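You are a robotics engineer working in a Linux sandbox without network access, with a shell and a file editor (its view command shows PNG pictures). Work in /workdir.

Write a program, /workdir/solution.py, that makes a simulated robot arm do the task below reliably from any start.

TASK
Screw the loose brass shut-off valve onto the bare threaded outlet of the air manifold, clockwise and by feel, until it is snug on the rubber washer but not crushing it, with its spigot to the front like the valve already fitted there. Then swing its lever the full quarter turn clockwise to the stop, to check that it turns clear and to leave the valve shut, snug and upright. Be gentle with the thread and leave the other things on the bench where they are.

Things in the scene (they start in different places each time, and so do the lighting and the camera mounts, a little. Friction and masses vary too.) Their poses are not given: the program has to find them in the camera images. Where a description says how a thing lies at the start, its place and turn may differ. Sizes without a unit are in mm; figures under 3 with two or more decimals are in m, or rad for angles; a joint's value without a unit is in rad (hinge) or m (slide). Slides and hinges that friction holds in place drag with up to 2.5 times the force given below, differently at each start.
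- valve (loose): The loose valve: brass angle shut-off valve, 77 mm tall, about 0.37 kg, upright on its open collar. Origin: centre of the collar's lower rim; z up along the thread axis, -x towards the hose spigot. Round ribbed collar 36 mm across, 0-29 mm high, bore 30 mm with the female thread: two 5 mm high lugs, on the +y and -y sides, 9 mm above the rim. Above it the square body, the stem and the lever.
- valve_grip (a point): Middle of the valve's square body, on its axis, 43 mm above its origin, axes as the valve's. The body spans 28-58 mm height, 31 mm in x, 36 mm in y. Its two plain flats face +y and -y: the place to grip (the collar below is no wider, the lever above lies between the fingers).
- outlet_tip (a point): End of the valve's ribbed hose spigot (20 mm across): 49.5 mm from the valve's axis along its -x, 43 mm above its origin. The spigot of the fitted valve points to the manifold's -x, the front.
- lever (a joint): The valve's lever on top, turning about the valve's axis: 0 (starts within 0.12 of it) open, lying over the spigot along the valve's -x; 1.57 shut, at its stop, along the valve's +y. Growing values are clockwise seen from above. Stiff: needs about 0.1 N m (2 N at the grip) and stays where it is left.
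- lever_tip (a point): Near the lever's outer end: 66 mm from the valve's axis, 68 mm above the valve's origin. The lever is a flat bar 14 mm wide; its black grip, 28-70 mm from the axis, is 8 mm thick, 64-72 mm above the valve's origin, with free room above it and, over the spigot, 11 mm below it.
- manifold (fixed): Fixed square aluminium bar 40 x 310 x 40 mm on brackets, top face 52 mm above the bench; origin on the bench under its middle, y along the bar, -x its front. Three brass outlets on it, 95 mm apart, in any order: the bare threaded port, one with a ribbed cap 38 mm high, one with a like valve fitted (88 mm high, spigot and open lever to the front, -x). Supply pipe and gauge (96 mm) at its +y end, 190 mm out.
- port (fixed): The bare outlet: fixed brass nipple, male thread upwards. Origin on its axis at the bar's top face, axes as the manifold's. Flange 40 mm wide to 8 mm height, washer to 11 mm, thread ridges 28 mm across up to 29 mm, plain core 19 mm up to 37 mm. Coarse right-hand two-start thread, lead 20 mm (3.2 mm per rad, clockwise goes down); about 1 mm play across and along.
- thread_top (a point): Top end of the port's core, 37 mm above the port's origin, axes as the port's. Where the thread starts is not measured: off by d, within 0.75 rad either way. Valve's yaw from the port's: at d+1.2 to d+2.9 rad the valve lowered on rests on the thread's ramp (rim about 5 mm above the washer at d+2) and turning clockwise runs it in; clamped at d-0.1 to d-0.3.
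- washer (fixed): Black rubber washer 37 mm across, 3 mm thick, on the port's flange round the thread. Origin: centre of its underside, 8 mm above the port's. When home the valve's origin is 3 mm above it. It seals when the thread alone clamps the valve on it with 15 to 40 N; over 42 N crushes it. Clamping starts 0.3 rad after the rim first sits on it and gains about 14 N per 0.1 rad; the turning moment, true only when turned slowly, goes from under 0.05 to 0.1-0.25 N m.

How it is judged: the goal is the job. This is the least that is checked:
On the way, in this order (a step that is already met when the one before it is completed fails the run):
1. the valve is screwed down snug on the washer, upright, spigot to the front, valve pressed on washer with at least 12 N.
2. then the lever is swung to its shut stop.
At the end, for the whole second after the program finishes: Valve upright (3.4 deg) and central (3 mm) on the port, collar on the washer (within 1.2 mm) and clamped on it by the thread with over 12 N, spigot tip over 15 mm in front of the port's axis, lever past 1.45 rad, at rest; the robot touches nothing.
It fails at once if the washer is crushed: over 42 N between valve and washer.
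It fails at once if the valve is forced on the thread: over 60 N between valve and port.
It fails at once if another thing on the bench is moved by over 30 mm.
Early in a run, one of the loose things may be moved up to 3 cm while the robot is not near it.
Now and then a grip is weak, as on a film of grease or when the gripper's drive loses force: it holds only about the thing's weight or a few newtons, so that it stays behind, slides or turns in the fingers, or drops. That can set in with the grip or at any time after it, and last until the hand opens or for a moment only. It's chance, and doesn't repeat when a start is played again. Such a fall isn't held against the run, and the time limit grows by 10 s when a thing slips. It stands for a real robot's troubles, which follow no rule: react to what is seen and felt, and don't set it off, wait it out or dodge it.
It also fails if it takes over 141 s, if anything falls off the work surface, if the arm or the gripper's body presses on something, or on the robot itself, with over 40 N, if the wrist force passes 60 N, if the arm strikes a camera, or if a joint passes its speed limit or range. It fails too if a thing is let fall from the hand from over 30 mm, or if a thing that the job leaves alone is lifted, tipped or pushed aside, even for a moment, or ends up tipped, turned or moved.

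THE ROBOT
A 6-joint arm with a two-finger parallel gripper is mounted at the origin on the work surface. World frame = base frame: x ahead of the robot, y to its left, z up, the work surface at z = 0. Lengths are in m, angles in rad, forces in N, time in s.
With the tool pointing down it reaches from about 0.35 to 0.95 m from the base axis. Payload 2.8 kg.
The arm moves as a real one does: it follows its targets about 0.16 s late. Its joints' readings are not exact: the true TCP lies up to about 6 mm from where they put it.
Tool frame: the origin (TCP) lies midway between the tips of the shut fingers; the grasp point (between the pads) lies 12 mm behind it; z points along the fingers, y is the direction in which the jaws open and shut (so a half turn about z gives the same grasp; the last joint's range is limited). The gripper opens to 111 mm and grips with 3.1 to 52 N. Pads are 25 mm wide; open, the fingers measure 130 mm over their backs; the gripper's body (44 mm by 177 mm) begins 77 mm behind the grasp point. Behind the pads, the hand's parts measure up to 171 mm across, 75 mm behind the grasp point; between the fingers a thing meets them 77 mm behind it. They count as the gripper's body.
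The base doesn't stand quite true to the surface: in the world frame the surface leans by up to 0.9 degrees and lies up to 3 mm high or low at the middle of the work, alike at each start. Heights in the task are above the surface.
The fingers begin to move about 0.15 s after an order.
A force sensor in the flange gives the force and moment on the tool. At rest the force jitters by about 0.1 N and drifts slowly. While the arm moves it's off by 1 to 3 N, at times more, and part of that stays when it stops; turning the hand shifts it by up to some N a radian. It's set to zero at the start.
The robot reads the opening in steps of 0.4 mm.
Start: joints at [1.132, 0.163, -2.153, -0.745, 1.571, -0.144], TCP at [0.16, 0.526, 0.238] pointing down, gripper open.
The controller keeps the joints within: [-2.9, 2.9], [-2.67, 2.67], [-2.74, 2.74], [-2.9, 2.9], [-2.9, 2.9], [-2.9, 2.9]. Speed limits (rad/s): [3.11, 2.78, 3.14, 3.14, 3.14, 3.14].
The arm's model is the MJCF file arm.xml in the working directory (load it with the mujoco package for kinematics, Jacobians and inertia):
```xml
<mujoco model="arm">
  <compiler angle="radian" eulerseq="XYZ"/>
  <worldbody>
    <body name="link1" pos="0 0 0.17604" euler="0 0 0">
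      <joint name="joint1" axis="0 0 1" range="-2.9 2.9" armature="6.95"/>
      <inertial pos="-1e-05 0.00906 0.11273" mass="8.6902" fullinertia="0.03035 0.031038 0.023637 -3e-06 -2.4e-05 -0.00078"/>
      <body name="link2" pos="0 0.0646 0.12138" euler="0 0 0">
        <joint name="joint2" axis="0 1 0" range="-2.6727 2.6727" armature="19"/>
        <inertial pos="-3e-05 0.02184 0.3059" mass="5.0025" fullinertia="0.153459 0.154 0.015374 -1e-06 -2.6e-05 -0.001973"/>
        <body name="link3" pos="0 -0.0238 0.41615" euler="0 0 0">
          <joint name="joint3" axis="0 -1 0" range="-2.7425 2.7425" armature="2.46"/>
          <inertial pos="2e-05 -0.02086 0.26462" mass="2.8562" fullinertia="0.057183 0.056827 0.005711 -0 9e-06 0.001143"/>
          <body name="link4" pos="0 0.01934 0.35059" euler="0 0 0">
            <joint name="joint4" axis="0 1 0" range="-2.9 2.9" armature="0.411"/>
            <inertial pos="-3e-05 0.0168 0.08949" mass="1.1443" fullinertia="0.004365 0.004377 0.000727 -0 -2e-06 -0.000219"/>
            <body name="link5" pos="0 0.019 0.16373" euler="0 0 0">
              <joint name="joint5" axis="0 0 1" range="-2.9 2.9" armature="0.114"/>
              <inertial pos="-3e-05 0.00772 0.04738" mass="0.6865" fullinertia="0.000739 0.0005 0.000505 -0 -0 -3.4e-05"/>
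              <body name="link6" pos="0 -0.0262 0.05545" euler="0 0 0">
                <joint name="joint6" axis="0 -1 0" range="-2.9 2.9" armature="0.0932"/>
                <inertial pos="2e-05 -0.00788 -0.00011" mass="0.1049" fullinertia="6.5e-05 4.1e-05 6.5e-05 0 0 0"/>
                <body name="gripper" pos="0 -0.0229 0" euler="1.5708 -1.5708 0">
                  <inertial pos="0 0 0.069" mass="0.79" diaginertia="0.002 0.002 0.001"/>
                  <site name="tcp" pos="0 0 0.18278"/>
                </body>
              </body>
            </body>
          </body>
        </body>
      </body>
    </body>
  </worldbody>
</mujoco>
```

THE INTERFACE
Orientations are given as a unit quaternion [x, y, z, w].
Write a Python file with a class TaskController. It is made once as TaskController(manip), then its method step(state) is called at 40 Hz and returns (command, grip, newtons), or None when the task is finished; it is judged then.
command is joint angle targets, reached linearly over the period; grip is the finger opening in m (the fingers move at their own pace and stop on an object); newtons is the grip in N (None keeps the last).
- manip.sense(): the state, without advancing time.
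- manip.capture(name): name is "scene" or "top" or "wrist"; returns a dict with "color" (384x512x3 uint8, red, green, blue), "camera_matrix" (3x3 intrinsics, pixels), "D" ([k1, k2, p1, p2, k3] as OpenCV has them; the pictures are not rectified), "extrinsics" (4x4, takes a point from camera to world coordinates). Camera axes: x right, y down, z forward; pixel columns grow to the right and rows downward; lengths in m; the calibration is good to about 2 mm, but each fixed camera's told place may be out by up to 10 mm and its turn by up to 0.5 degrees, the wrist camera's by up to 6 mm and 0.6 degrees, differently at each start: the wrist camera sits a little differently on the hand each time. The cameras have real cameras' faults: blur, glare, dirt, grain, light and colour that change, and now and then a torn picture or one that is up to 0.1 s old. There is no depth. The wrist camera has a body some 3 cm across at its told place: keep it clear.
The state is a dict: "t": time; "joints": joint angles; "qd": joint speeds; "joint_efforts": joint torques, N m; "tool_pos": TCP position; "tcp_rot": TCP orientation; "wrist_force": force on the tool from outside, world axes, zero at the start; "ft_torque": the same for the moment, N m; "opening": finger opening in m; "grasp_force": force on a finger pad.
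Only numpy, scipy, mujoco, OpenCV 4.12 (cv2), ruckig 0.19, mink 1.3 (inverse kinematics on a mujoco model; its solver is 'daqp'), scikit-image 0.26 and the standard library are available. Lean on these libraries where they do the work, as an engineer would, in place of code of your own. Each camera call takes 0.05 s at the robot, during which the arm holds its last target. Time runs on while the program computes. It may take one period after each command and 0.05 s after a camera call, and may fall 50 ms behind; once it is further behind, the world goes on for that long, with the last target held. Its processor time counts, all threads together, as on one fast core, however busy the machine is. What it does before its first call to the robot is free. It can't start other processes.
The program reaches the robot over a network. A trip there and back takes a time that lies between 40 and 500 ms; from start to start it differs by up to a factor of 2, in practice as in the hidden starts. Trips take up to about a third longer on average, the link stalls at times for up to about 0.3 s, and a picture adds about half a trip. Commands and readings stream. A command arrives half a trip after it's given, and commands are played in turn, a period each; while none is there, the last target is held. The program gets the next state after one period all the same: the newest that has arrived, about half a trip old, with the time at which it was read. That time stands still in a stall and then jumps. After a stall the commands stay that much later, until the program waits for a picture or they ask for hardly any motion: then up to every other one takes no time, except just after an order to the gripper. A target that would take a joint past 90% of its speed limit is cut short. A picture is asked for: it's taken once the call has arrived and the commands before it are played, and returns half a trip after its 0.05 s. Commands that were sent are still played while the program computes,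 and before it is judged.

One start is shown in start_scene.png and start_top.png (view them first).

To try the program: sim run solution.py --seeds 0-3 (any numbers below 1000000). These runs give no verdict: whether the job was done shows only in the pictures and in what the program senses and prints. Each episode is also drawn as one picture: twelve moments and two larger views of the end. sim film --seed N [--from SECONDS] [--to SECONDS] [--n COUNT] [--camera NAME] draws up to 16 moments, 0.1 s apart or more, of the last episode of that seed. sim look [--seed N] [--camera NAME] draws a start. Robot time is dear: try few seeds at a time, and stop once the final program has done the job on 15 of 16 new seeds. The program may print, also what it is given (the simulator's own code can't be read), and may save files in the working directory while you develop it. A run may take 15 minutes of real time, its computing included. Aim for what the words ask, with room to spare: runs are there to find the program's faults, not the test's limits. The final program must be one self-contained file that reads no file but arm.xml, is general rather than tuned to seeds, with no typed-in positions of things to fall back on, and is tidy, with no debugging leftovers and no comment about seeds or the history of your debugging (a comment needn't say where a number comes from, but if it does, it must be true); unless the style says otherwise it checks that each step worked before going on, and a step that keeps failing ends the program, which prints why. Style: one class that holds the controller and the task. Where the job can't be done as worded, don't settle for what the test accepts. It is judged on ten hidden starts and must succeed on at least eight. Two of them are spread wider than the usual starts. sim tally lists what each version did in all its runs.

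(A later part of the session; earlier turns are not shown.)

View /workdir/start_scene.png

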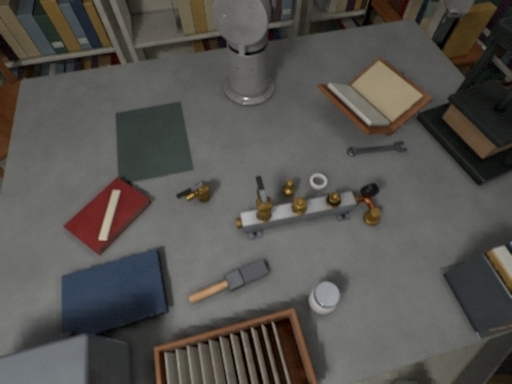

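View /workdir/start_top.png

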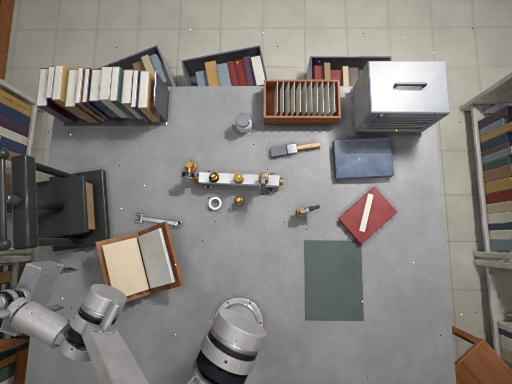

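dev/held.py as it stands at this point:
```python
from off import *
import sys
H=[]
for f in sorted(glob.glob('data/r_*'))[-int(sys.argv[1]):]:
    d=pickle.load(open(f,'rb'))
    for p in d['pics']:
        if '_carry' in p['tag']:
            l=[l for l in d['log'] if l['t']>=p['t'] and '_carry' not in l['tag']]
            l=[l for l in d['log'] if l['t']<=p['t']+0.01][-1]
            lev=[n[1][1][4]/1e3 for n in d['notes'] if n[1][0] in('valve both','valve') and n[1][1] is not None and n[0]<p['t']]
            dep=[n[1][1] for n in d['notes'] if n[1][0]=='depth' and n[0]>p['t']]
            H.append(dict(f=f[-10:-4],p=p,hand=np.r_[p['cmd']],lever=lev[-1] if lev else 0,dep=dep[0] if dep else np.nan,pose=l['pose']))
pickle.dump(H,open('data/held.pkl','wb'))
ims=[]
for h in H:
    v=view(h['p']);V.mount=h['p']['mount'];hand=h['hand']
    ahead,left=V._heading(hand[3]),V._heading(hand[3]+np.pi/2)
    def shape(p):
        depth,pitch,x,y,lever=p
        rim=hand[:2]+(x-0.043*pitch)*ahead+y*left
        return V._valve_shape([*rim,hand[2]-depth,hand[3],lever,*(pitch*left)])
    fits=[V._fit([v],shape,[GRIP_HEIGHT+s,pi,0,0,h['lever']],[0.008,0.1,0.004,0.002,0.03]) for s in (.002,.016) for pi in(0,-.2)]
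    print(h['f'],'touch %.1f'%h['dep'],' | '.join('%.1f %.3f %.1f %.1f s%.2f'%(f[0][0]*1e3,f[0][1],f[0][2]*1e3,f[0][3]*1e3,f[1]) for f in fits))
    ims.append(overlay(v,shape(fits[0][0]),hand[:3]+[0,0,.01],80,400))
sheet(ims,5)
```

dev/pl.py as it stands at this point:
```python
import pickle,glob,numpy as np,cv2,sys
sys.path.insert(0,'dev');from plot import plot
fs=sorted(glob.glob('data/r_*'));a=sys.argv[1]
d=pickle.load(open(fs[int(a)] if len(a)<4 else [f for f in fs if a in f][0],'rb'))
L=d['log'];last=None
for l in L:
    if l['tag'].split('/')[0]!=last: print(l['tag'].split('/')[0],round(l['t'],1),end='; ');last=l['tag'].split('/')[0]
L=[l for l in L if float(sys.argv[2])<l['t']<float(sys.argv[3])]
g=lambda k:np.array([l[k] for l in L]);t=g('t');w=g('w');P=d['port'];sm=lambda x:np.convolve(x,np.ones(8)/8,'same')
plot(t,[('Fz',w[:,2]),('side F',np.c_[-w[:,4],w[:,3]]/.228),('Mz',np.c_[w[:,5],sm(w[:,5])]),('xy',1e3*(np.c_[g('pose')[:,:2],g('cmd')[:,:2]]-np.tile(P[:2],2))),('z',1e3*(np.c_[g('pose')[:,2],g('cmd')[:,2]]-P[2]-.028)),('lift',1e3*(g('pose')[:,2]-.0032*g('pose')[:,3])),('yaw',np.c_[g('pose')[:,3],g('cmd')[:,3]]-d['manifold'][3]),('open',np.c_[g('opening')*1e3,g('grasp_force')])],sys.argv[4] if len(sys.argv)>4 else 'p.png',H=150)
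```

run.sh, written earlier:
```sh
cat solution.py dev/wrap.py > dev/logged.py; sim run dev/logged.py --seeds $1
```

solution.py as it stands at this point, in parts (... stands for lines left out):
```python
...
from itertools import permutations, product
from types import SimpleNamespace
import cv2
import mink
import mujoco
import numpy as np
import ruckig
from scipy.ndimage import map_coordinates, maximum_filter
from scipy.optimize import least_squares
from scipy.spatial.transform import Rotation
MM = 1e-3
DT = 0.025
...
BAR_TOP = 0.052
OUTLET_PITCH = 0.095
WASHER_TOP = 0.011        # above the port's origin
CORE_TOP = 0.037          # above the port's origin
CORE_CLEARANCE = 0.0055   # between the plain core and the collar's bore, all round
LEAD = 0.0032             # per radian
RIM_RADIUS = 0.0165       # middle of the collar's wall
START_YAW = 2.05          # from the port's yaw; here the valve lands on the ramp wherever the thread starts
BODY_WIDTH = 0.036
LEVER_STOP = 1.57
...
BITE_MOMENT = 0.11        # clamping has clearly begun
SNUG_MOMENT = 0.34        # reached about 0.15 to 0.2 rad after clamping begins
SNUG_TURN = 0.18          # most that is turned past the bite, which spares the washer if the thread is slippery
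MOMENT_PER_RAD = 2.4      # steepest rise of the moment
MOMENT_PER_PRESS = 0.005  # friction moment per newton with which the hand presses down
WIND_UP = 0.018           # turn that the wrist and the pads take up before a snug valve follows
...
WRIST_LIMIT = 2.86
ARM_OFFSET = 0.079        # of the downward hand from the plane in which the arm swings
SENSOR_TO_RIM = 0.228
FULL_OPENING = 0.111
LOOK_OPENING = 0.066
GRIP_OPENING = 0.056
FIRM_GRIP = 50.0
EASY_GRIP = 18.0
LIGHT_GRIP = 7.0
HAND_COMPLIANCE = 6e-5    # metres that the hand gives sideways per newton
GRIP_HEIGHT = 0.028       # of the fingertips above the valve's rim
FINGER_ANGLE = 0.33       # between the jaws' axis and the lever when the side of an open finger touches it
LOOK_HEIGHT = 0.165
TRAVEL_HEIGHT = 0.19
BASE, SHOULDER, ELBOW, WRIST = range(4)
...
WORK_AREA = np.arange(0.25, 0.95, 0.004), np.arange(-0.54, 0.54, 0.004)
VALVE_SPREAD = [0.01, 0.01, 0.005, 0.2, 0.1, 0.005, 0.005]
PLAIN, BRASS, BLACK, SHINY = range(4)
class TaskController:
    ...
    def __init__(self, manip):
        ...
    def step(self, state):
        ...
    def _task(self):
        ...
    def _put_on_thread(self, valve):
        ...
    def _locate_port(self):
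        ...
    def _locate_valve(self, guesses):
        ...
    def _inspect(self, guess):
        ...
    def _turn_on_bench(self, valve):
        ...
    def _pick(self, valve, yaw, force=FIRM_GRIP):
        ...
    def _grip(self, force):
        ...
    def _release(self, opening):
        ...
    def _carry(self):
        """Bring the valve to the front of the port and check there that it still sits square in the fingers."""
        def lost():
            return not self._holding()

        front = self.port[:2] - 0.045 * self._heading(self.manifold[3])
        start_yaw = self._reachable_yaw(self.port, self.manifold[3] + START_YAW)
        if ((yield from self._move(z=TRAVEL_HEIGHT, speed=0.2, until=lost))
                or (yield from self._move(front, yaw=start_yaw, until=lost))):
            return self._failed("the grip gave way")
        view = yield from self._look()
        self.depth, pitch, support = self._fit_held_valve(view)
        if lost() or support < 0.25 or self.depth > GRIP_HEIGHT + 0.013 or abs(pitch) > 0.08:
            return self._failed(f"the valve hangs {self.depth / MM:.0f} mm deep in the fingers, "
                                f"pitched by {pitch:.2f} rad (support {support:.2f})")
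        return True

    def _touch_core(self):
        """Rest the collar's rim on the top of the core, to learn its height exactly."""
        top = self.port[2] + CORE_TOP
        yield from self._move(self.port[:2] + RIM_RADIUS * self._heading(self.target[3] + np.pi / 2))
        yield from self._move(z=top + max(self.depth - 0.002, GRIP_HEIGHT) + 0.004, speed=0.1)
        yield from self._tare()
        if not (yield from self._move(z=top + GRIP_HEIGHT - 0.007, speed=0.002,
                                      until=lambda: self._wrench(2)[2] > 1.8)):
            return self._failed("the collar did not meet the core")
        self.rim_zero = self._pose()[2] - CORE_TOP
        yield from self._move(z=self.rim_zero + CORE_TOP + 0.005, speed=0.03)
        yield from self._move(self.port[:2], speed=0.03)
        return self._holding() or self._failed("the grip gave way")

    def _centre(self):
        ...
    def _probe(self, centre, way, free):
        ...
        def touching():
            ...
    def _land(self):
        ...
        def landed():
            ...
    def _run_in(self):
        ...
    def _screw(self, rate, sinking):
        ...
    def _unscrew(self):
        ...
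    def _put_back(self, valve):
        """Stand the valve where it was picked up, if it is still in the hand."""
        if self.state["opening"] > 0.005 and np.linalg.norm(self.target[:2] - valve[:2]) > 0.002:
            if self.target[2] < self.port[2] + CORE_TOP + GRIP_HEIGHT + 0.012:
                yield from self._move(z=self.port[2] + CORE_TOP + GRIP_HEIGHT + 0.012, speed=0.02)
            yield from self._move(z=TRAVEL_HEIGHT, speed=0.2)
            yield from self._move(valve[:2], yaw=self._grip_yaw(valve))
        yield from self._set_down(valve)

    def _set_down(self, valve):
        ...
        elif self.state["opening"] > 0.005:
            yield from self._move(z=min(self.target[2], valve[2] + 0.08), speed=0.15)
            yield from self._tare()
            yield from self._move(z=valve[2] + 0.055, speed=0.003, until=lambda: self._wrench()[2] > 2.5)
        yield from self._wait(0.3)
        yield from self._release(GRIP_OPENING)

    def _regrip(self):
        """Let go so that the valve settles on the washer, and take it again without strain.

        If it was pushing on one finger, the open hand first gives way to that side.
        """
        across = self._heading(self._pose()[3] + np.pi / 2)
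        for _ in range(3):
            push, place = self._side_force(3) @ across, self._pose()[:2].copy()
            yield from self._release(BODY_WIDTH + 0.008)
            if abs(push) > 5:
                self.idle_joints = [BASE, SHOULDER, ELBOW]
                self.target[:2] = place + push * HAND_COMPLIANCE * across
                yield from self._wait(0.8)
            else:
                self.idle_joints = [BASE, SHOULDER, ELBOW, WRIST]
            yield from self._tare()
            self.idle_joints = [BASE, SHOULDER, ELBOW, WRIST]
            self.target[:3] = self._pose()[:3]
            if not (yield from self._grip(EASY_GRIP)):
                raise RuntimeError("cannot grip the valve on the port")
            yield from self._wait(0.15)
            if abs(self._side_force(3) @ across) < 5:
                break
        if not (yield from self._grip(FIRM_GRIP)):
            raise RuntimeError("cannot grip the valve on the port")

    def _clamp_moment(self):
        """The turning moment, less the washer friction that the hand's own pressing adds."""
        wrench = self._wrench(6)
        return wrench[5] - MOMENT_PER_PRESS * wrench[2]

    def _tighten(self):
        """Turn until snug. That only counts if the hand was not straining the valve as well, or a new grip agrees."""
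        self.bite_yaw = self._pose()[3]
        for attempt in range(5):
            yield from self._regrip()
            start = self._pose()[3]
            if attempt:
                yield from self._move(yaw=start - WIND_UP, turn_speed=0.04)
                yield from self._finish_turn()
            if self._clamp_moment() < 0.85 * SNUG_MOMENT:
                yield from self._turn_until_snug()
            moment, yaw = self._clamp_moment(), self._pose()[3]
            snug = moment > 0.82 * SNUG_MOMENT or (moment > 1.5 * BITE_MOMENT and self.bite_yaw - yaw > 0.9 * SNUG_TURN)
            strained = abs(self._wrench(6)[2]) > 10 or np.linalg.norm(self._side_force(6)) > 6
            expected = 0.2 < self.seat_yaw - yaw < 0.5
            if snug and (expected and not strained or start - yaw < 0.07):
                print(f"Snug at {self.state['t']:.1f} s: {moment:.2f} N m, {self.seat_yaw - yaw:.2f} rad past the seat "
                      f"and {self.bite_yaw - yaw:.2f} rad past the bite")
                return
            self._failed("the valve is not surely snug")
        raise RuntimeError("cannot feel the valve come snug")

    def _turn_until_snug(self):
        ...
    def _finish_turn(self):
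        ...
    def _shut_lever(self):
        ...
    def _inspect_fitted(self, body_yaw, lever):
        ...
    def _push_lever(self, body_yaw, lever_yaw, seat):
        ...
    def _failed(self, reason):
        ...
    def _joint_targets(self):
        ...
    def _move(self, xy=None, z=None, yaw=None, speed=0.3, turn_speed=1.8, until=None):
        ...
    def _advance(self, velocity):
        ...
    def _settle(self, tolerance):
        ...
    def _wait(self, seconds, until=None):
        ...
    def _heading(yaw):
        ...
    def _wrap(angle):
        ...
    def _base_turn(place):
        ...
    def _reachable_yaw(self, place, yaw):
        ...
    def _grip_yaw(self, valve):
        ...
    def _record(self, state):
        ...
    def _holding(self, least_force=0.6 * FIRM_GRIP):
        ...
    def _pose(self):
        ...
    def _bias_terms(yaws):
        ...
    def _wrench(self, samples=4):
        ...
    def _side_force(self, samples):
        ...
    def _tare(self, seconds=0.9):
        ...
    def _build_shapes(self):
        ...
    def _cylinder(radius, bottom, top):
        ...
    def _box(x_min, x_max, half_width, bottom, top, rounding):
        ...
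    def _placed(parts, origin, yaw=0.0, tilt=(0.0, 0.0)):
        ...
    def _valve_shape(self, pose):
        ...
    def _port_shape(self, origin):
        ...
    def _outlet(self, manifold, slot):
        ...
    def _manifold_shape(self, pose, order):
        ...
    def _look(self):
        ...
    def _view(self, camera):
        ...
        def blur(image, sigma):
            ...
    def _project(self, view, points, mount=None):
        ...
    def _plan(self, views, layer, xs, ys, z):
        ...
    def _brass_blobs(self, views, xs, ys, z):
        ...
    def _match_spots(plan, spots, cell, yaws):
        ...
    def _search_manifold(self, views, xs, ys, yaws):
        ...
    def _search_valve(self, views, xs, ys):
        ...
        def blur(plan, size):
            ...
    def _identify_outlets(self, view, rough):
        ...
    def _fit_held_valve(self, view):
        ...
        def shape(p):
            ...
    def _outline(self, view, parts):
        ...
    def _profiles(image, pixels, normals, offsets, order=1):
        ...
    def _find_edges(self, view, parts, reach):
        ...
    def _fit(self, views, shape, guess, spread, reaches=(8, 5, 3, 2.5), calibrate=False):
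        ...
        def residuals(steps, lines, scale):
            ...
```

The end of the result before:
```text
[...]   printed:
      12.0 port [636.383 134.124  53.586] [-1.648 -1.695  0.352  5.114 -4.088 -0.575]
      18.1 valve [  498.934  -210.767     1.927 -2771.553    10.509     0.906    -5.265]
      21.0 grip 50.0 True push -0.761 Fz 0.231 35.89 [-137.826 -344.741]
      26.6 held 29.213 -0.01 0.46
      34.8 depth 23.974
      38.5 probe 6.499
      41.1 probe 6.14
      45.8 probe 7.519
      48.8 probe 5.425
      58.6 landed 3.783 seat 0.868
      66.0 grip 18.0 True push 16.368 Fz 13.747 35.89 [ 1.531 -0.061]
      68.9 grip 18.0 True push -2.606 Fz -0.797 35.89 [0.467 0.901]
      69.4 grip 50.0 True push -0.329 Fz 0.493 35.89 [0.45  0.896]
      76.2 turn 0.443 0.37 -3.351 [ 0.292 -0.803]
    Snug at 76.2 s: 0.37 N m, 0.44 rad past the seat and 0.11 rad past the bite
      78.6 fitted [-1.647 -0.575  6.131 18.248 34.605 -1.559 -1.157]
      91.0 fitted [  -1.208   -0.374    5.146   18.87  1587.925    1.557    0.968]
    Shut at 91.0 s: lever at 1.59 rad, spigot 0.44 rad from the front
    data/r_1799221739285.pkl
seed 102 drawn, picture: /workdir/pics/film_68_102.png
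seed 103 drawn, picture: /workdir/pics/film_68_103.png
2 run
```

```bash
cd /workdir && python dev/held.py 2; python dev/pl.py 1799221739285 56 78 p2.png; python - <<'E'
import cv2
a=cv2.imread('/workdir/m.png')[:,:1200];cv2.imwrite('/workdir/m.png',cv2.resize(a,None,fx=1.5,fy=1.5))
E
```

View /workdir/m.png

View /workdir/p2.png

```text
739285 touch 24.0 30.0 -0.013 -1.9 -0.4 s0.46 | 30.0 -0.014 -1.9 -0.4 s0.47 | 36.1 0.082 -0.3 -0.6 s0.31 | 33.8 0.044 -1.0 -0.5 s0.35
770457 touch 25.8 42.0 -0.074 -7.2 0.2 s0.45 | 42.2 -0.077 -7.3 0.2 s0.45 | 42.7 0.044 -3.0 -0.0 s0.41 | 43.0 0.041 -3.1 0.0 s0.39
770457 touch 25.8 42.2 -0.077 -7.5 0.3 s0.44 | 42.3 -0.077 -7.5 0.3 s0.44 | 42.8 0.045 -3.1 0.0 s0.41 | 42.5 -0.100 0.7 -0.1 s0.30
 0.0; _locate_port 1.8; _locate_valve 11.5; _put_on_thread 17.8; _tighten 63.8; _shut_lever 76.2;  90.5;
```

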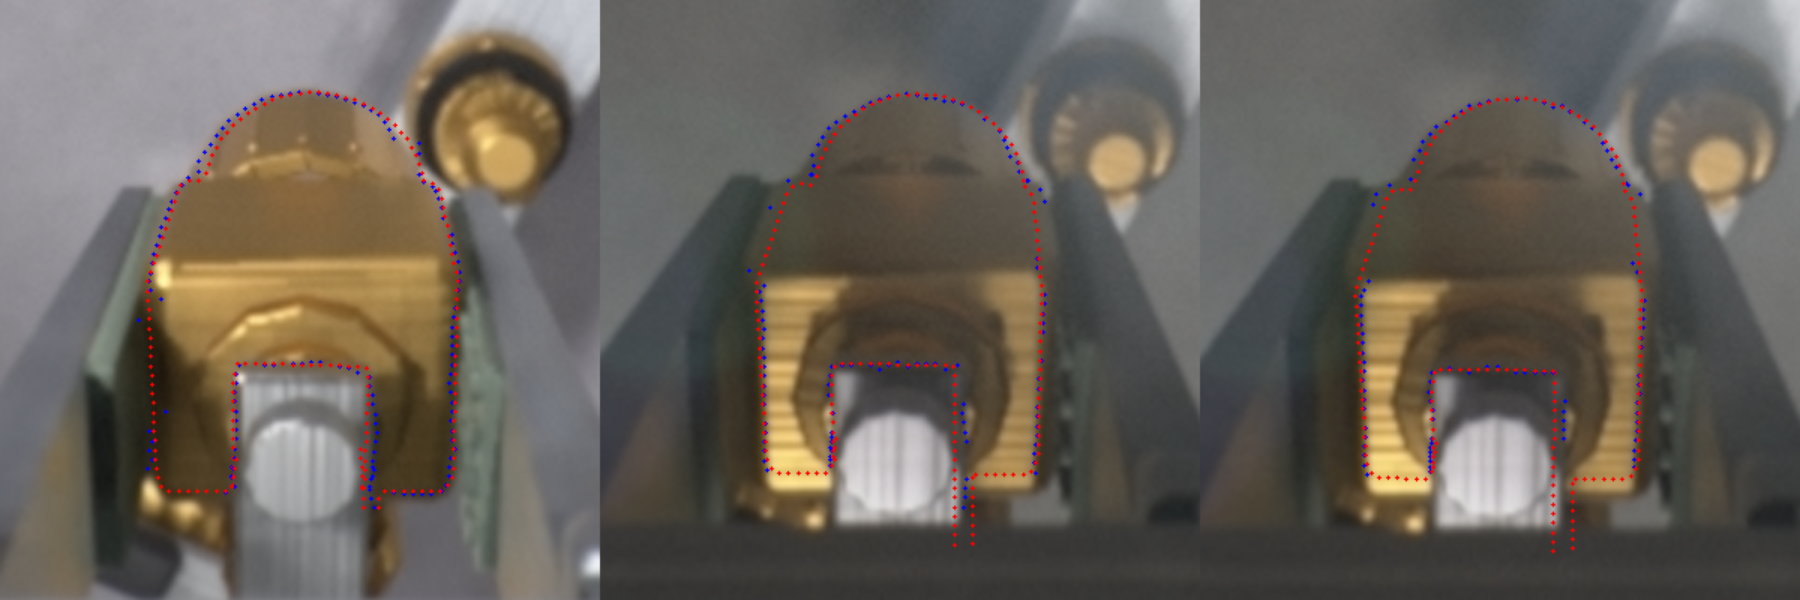

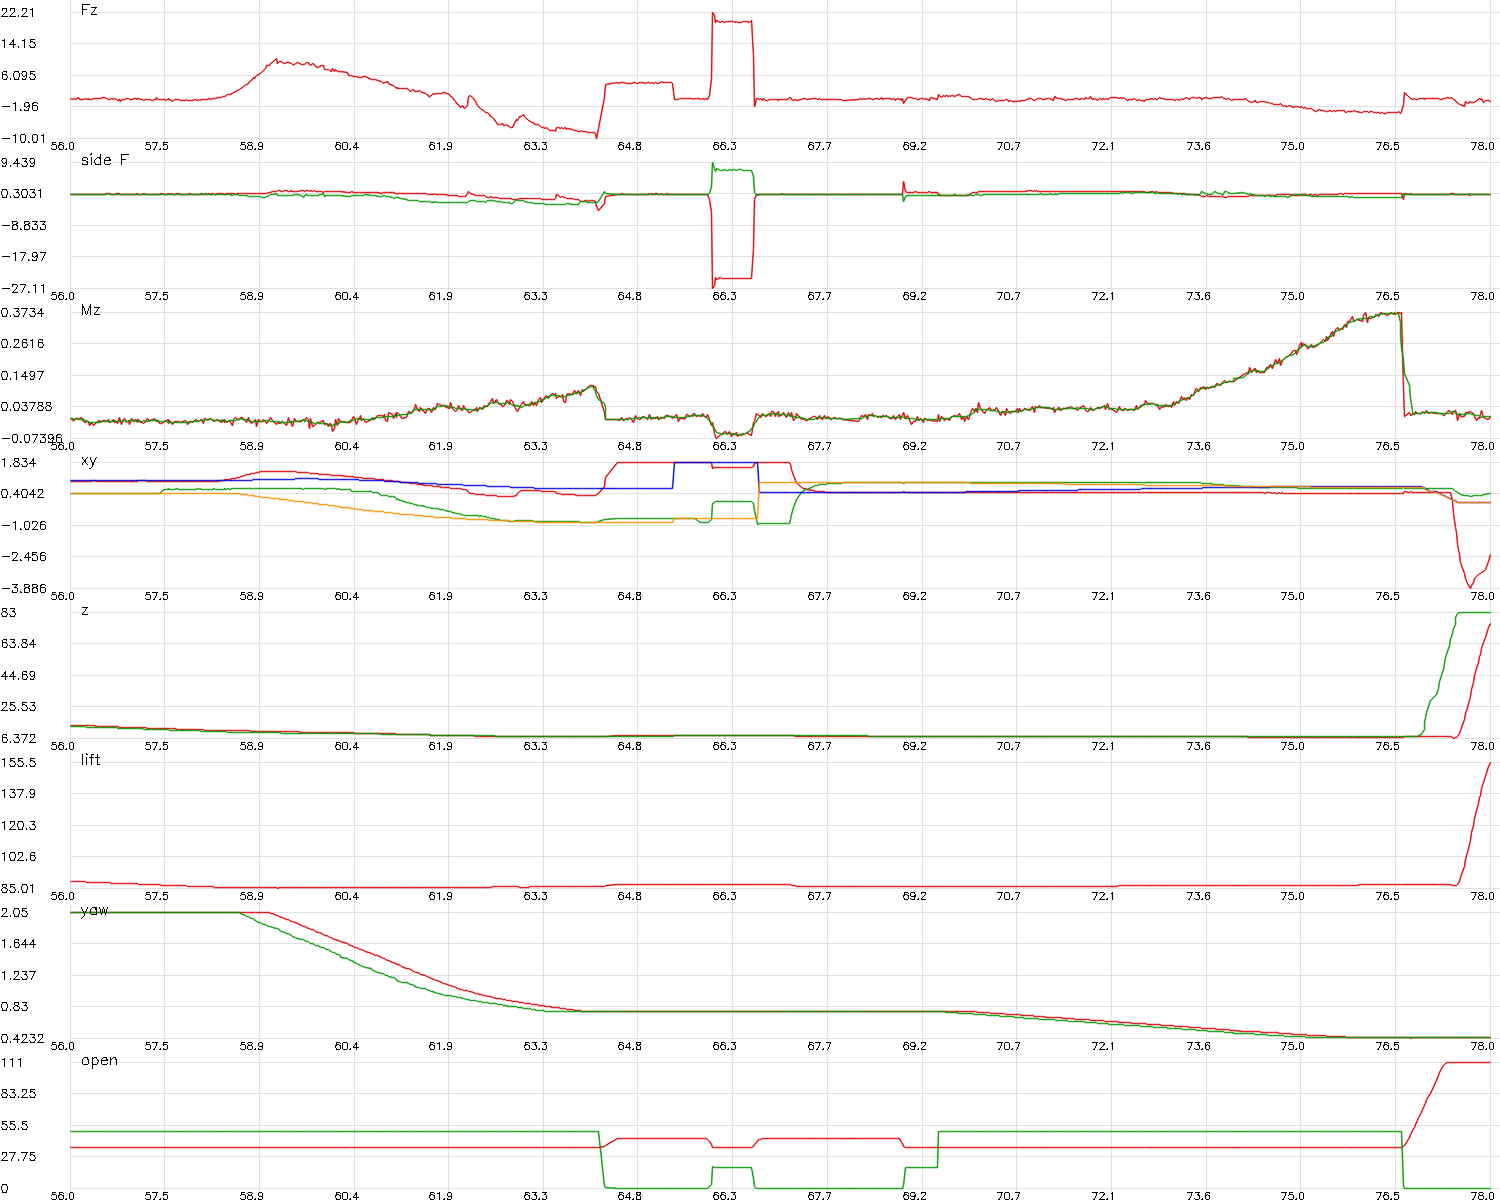

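```bash
cd /workdir && python - <<'E'
s=open('solution.py').read()
def rep(a,b):
    global s
    assert s.count(a)==1,(s.count(a),a)
    s=s.replace(a,b)
def between(a,b,new):
    global s
    i=s.index(a);j=s.index(b,i);s=s[:i]+new+s[j:]
between('    def _regrip','    def _clamp_moment','''    def _regrip(self):
        """Let go so that the valve settles on the washer, and take it again without strain.

        A light trial grip shows whether one finger meets it first; if so the open hand gives way to that side.
        """
        across = self._heading(self._pose()[3] + np.pi / 2)
        for _ in range(3):
            push, gap = self._side_force(3) @ across, max(self.state["opening"] - BODY_WIDTH, 0) / 2
            aim = self._pose()[:2] + (push * HAND_COMPLIANCE + np.sign(push) * gap) * across
            yield from self._release(BODY_WIDTH + 0.008)
            self.idle_joints = [BASE, SHOULDER, ELBOW]
            self.target[:2] = aim
            yield from self._wait(1.5, until=lambda: abs((self._pose()[:2] - aim) @ across) < 0.0004)
            yield from self._tare(0.7)
            self.idle_joints = [BASE, SHOULDER, ELBOW, WRIST]
            self.target[:3] = self._pose()[:3]
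            self.opening, self.grip_force = 0.0, LIGHT_GRIP
            yield from self._wait(2.0, until=lambda: self.state["grasp_force"] > 2)
            yield from self._wait(0.2)
            if abs(self._side_force(3) @ across) < 5:
                break
        if not (yield from self._grip(FIRM_GRIP)):
            raise RuntimeError("cannot grip the valve on the port")

''')
rep('''        """Bring the valve to the front of the port and check there that it still sits square in the fingers."""''',
'''        """Bring the valve to the front of the port and look there for a gross slip. Lesser ones are found by feel."""''')
rep('support < 0.25 or self.depth > GRIP_HEIGHT + 0.013 or abs(pitch) > 0.08','support < 0.2 or self.depth > GRIP_HEIGHT + 0.02 or abs(pitch) > 0.13')
rep('''        return self._holding() or self._failed("the grip gave way")

    def _centre''','''        well_held = self._holding() and self.rim_zero - self.port[2] < GRIP_HEIGHT + 0.014
        return well_held or self._failed("the valve has slid down in the fingers")

    def _centre''')
rep('''            if self.target[2] < self.port[2] + CORE_TOP + GRIP_HEIGHT + 0.012:
                yield from self._move(z=self.port[2] + CORE_TOP + GRIP_HEIGHT + 0.012, speed=0.02)
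''','''            off_core = self.port[2] + CORE_TOP + GRIP_HEIGHT + 0.012
            yield from self._move(z=max(self.target[2], off_core), speed=0.02)
''')
rep('np.linalg.norm(self._side_force(6)) > 6','np.linalg.norm(self._side_force(6)) > 8')
open('solution.py','w').write(s)
E
cat >> dev/wrap.py <<'E'
    def _release(s,o):
        a=s._heading(s._pose()[3]+np.pi/2); s.note('release push',s._side_force(3)@a,'Fz',s._wrench(3)[2],s.state['grasp_force'],s.state['opening']*1e3,(s._pose()[:2]-s.port[:2])*1e3); yield from _Base._release(s,o)
E
awk 'length>120{print FILENAME": "FNR": "length}' solution.py; sh run.sh 103-106
```

```text
seed 103: ran (92.75 s, 0.89 s of it while the program computed)
  peaks (forces smoothed over 0.04 s; joint_speed as a share of its limit): {'wrist_N': 13.18, 'joint_speed': 0.57}
  printed:
      12.1 port [636.398 134.094  53.724] [-1.814 -1.583  0.456  5.404 -3.527 -0.72 ]
      18.5 valve [  498.873  -210.655     2.236 -2773.137    10.723     2.027    -5.118]
      21.3 grip 50.0 True push 1.405 Fz -0.097 35.89 [-137.821 -344.713]
      26.8 held 29.72 -0.017 0.479
      34.8 depth 24.328
      38.5 probe 6.424
      41.0 probe 6.166
      45.8 probe 7.505
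      48.7 probe 5.393
      58.5 landed 3.786 seat 0.867
      63.7 release push -1.765 Fz -5.868 49.801 35.89 [ 0.395 -0.875]
      66.5 release push 6.544 Fz 5.807 6.997 35.89 [ 0.449 -0.822]
      69.5 grip 50.0 True push 1.918 Fz 2.279 35.89 [ 0.051 -0.465]
      76.2 turn 0.439 0.366 2.383 [-7.804  0.922]
    Snug at 76.2 s: 0.37 N m, 0.44 rad past the seat and 0.13 rad past the bite
      76.2 release push 5.028 Fz 2.285 49.907 35.89 [-0.085 -0.552]
      78.7 fitted [-1.43  -0.936  5.417 18.301 33.521 -2.708 -0.79 ]
      91.1 fitted [  -0.803   -0.544    5.045   20.004 1587.535    1.505    1.6  ]
    Shut at 91.1 s: lever at 1.59 rad, spigot 0.45 rad from the front
    data/r_1799221936303.pkl
seed 104: ran (97.67 s, 0.86 s of it while the program computed)
  peaks (forces smoothed over 0.04 s; joint_speed as a share of its limit): {'wrist_N': 12.81, 'joint_speed': 0.58}
  printed:
      12.1 port [607.591 172.852  52.476] [ 2.511 -3.571 -0.481 -0.817 -5.247 -7.822]
      17.4 valve [ 438.303 -345.135    5.992 2314.663   16.595  -14.133    0.843]
      22.2 grip 18.0 True push 0.542 Fz 0.048 35.89 [-169.482 -517.767]
      23.7 release push 0.047 Fz -4.227 17.972 35.89 [-169.343 -517.904]
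      30.2 valve [ 438.319 -344.998    6.824 1667.016   35.102  -10.78    -2.28 ]
      33.1 grip 50.0 True push -0.34 Fz -0.37 35.89 [-169.577 -517.659]
      37.6 held 28.674 0.016 0.589
      44.3 depth 26.85
      48.4 probe 7.369
      50.8 probe 4.968
      54.8 probe 5.647
      57.4 probe 6.628
      65.0 landed 6.848 seat -0.09
      73.0 release push 0.56 Fz -6.88 49.811 35.89 [1.038 0.126]
      75.3 grip 50.0 True push 0.658 Fz -0.245 35.89 [1.14  0.162]
      81.1 turn 0.37 0.347 -2.337 [-3.295  2.113]
    Snug at 81.1 s: 0.35 N m, 0.37 rad past the seat and 0.16 rad past the bite
      81.1 release push -0.227 Fz -2.353 49.95 35.89 [ 1.086 -0.181]
      83.5 fitted [-0.485  0.981  9.202 18.076 32.453 -1.992  1.652]
      96.1 fitted [   0.031    0.825    8.855   13.321 1566.938    1.022   -3.281]
    Shut at 96.1 s: lever at 1.57 rad, spigot -0.45 rad from the front
    data/r_1799221917468.pkl
seed 105: ran (90.56 s, 0.77 s of it while the program computed)
  peaks (forces smoothed over 0.04 s; joint_speed as a share of its limit): {'wrist_N': 18.15, 'joint_speed': 0.58}
  printed:
      12.5 port [670.94  -74.715  55.651] [-4.094  0.86   0.311  2.02  -2.848  9.409]
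      18.8 valve [  430.192  -157.693     1.417 -2701.368    85.423    -4.932    -4.072]
      21.4 grip 50.0 True push -0.067 Fz 0.647 35.89 [-240.989  -82.816]
      26.8 held 26.917 -0.006 0.529
      33.8 depth 26.716
      37.6 probe 6.79
      40.7 probe 6.342
      45.8 probe 7.274
      48.7 probe 5.674
      57.5 landed 5.012 seat 0.484
      63.8 release push 0.998 Fz -8.016 49.854 35.89 [-0.222 -0.82 ]
      67.3 grip 50.0 True push -1.392 Fz 1.859 35.89 [-0.196 -0.809]
      73.8 turn 0.401 0.317 -0.318 [-5.068 -1.467]
    Snug at 73.8 s: 0.32 N m, 0.40 rad past the seat and 0.18 rad past the bite
      73.8 release push -0.983 Fz -0.265 49.997 35.89 [-0.457 -0.778]
      76.4 fitted [-1.92  -0.403  7.322  7.571 95.601 -3.03   0.48 ]
      88.8 fitted [  -0.95     0.128    9.341    1.629 1591.562    2.009   -1.366]
    Shut at 88.8 s: lever at 1.59 rad, spigot 0.09 rad from the front
    data/r_1799221916878.pkl
seed 106: ran (90.33 s, 0.89 s of it while the program computed)
  peaks (forces smoothed over 0.04 s; joint_speed as a share of its limit): {'wrist_N': 12.79, 'joint_speed': 0.57}
  printed:
      13.3 port [636.108 136.044  55.637] [ 0.152  0.083  0.329 -0.559  0.156  1.884]
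      18.9 valve [  582.699  -254.749     7.519 -1138.141    70.383     0.563    -2.496]
      21.7 grip 50.0 True push -1.81 Fz 1.023 35.89 [ -54.031 -389.972]
      26.4 held 29.736 -0.034 0.521
      34.1 depth 25.553
      37.0 probe 4.216
      39.8 probe 8.602
      44.8 probe 6.526
      47.6 probe 6.126
      57.5 landed 4.08 seat 0.775
      63.2 release push -2.098 Fz 6.079 49.982 35.89 [-1.6   -1.082]
      67.2 grip 50.0 True push -0.738 Fz 1.686 35.89 [-1.454 -1.3  ]
      73.2 turn 0.38 0.298 -5.732 [-3.26  -1.316]
    Snug at 73.2 s: 0.30 N m, 0.38 rad past the seat and 0.17 rad past the bite
      73.2 release push -0.416 Fz -5.794 50.019 35.89 [-1.705 -0.812]
      76.1 fitted [-1.889 -0.278  6.968  7.124 73.197 -1.607 -0.898]
      88.7 fitted [  -1.21     0.107    6.057   -2.711 1580.253    2.519   -1.457]
    Shut at 88.7 s: lever at 1.58 rad, spigot 0.39 rad from the front
    data/r_1799221899034.pkl
seed 103 drawn, picture: /workdir/pics/film_72_103.png
seed 104 drawn, picture: /workdir/pics/film_72_104.png
seed 105 drawn, picture: /workdir/pics/film_72_105.png
seed 106 drawn, picture: /workdir/pics/film_72_106.png
4 run
```

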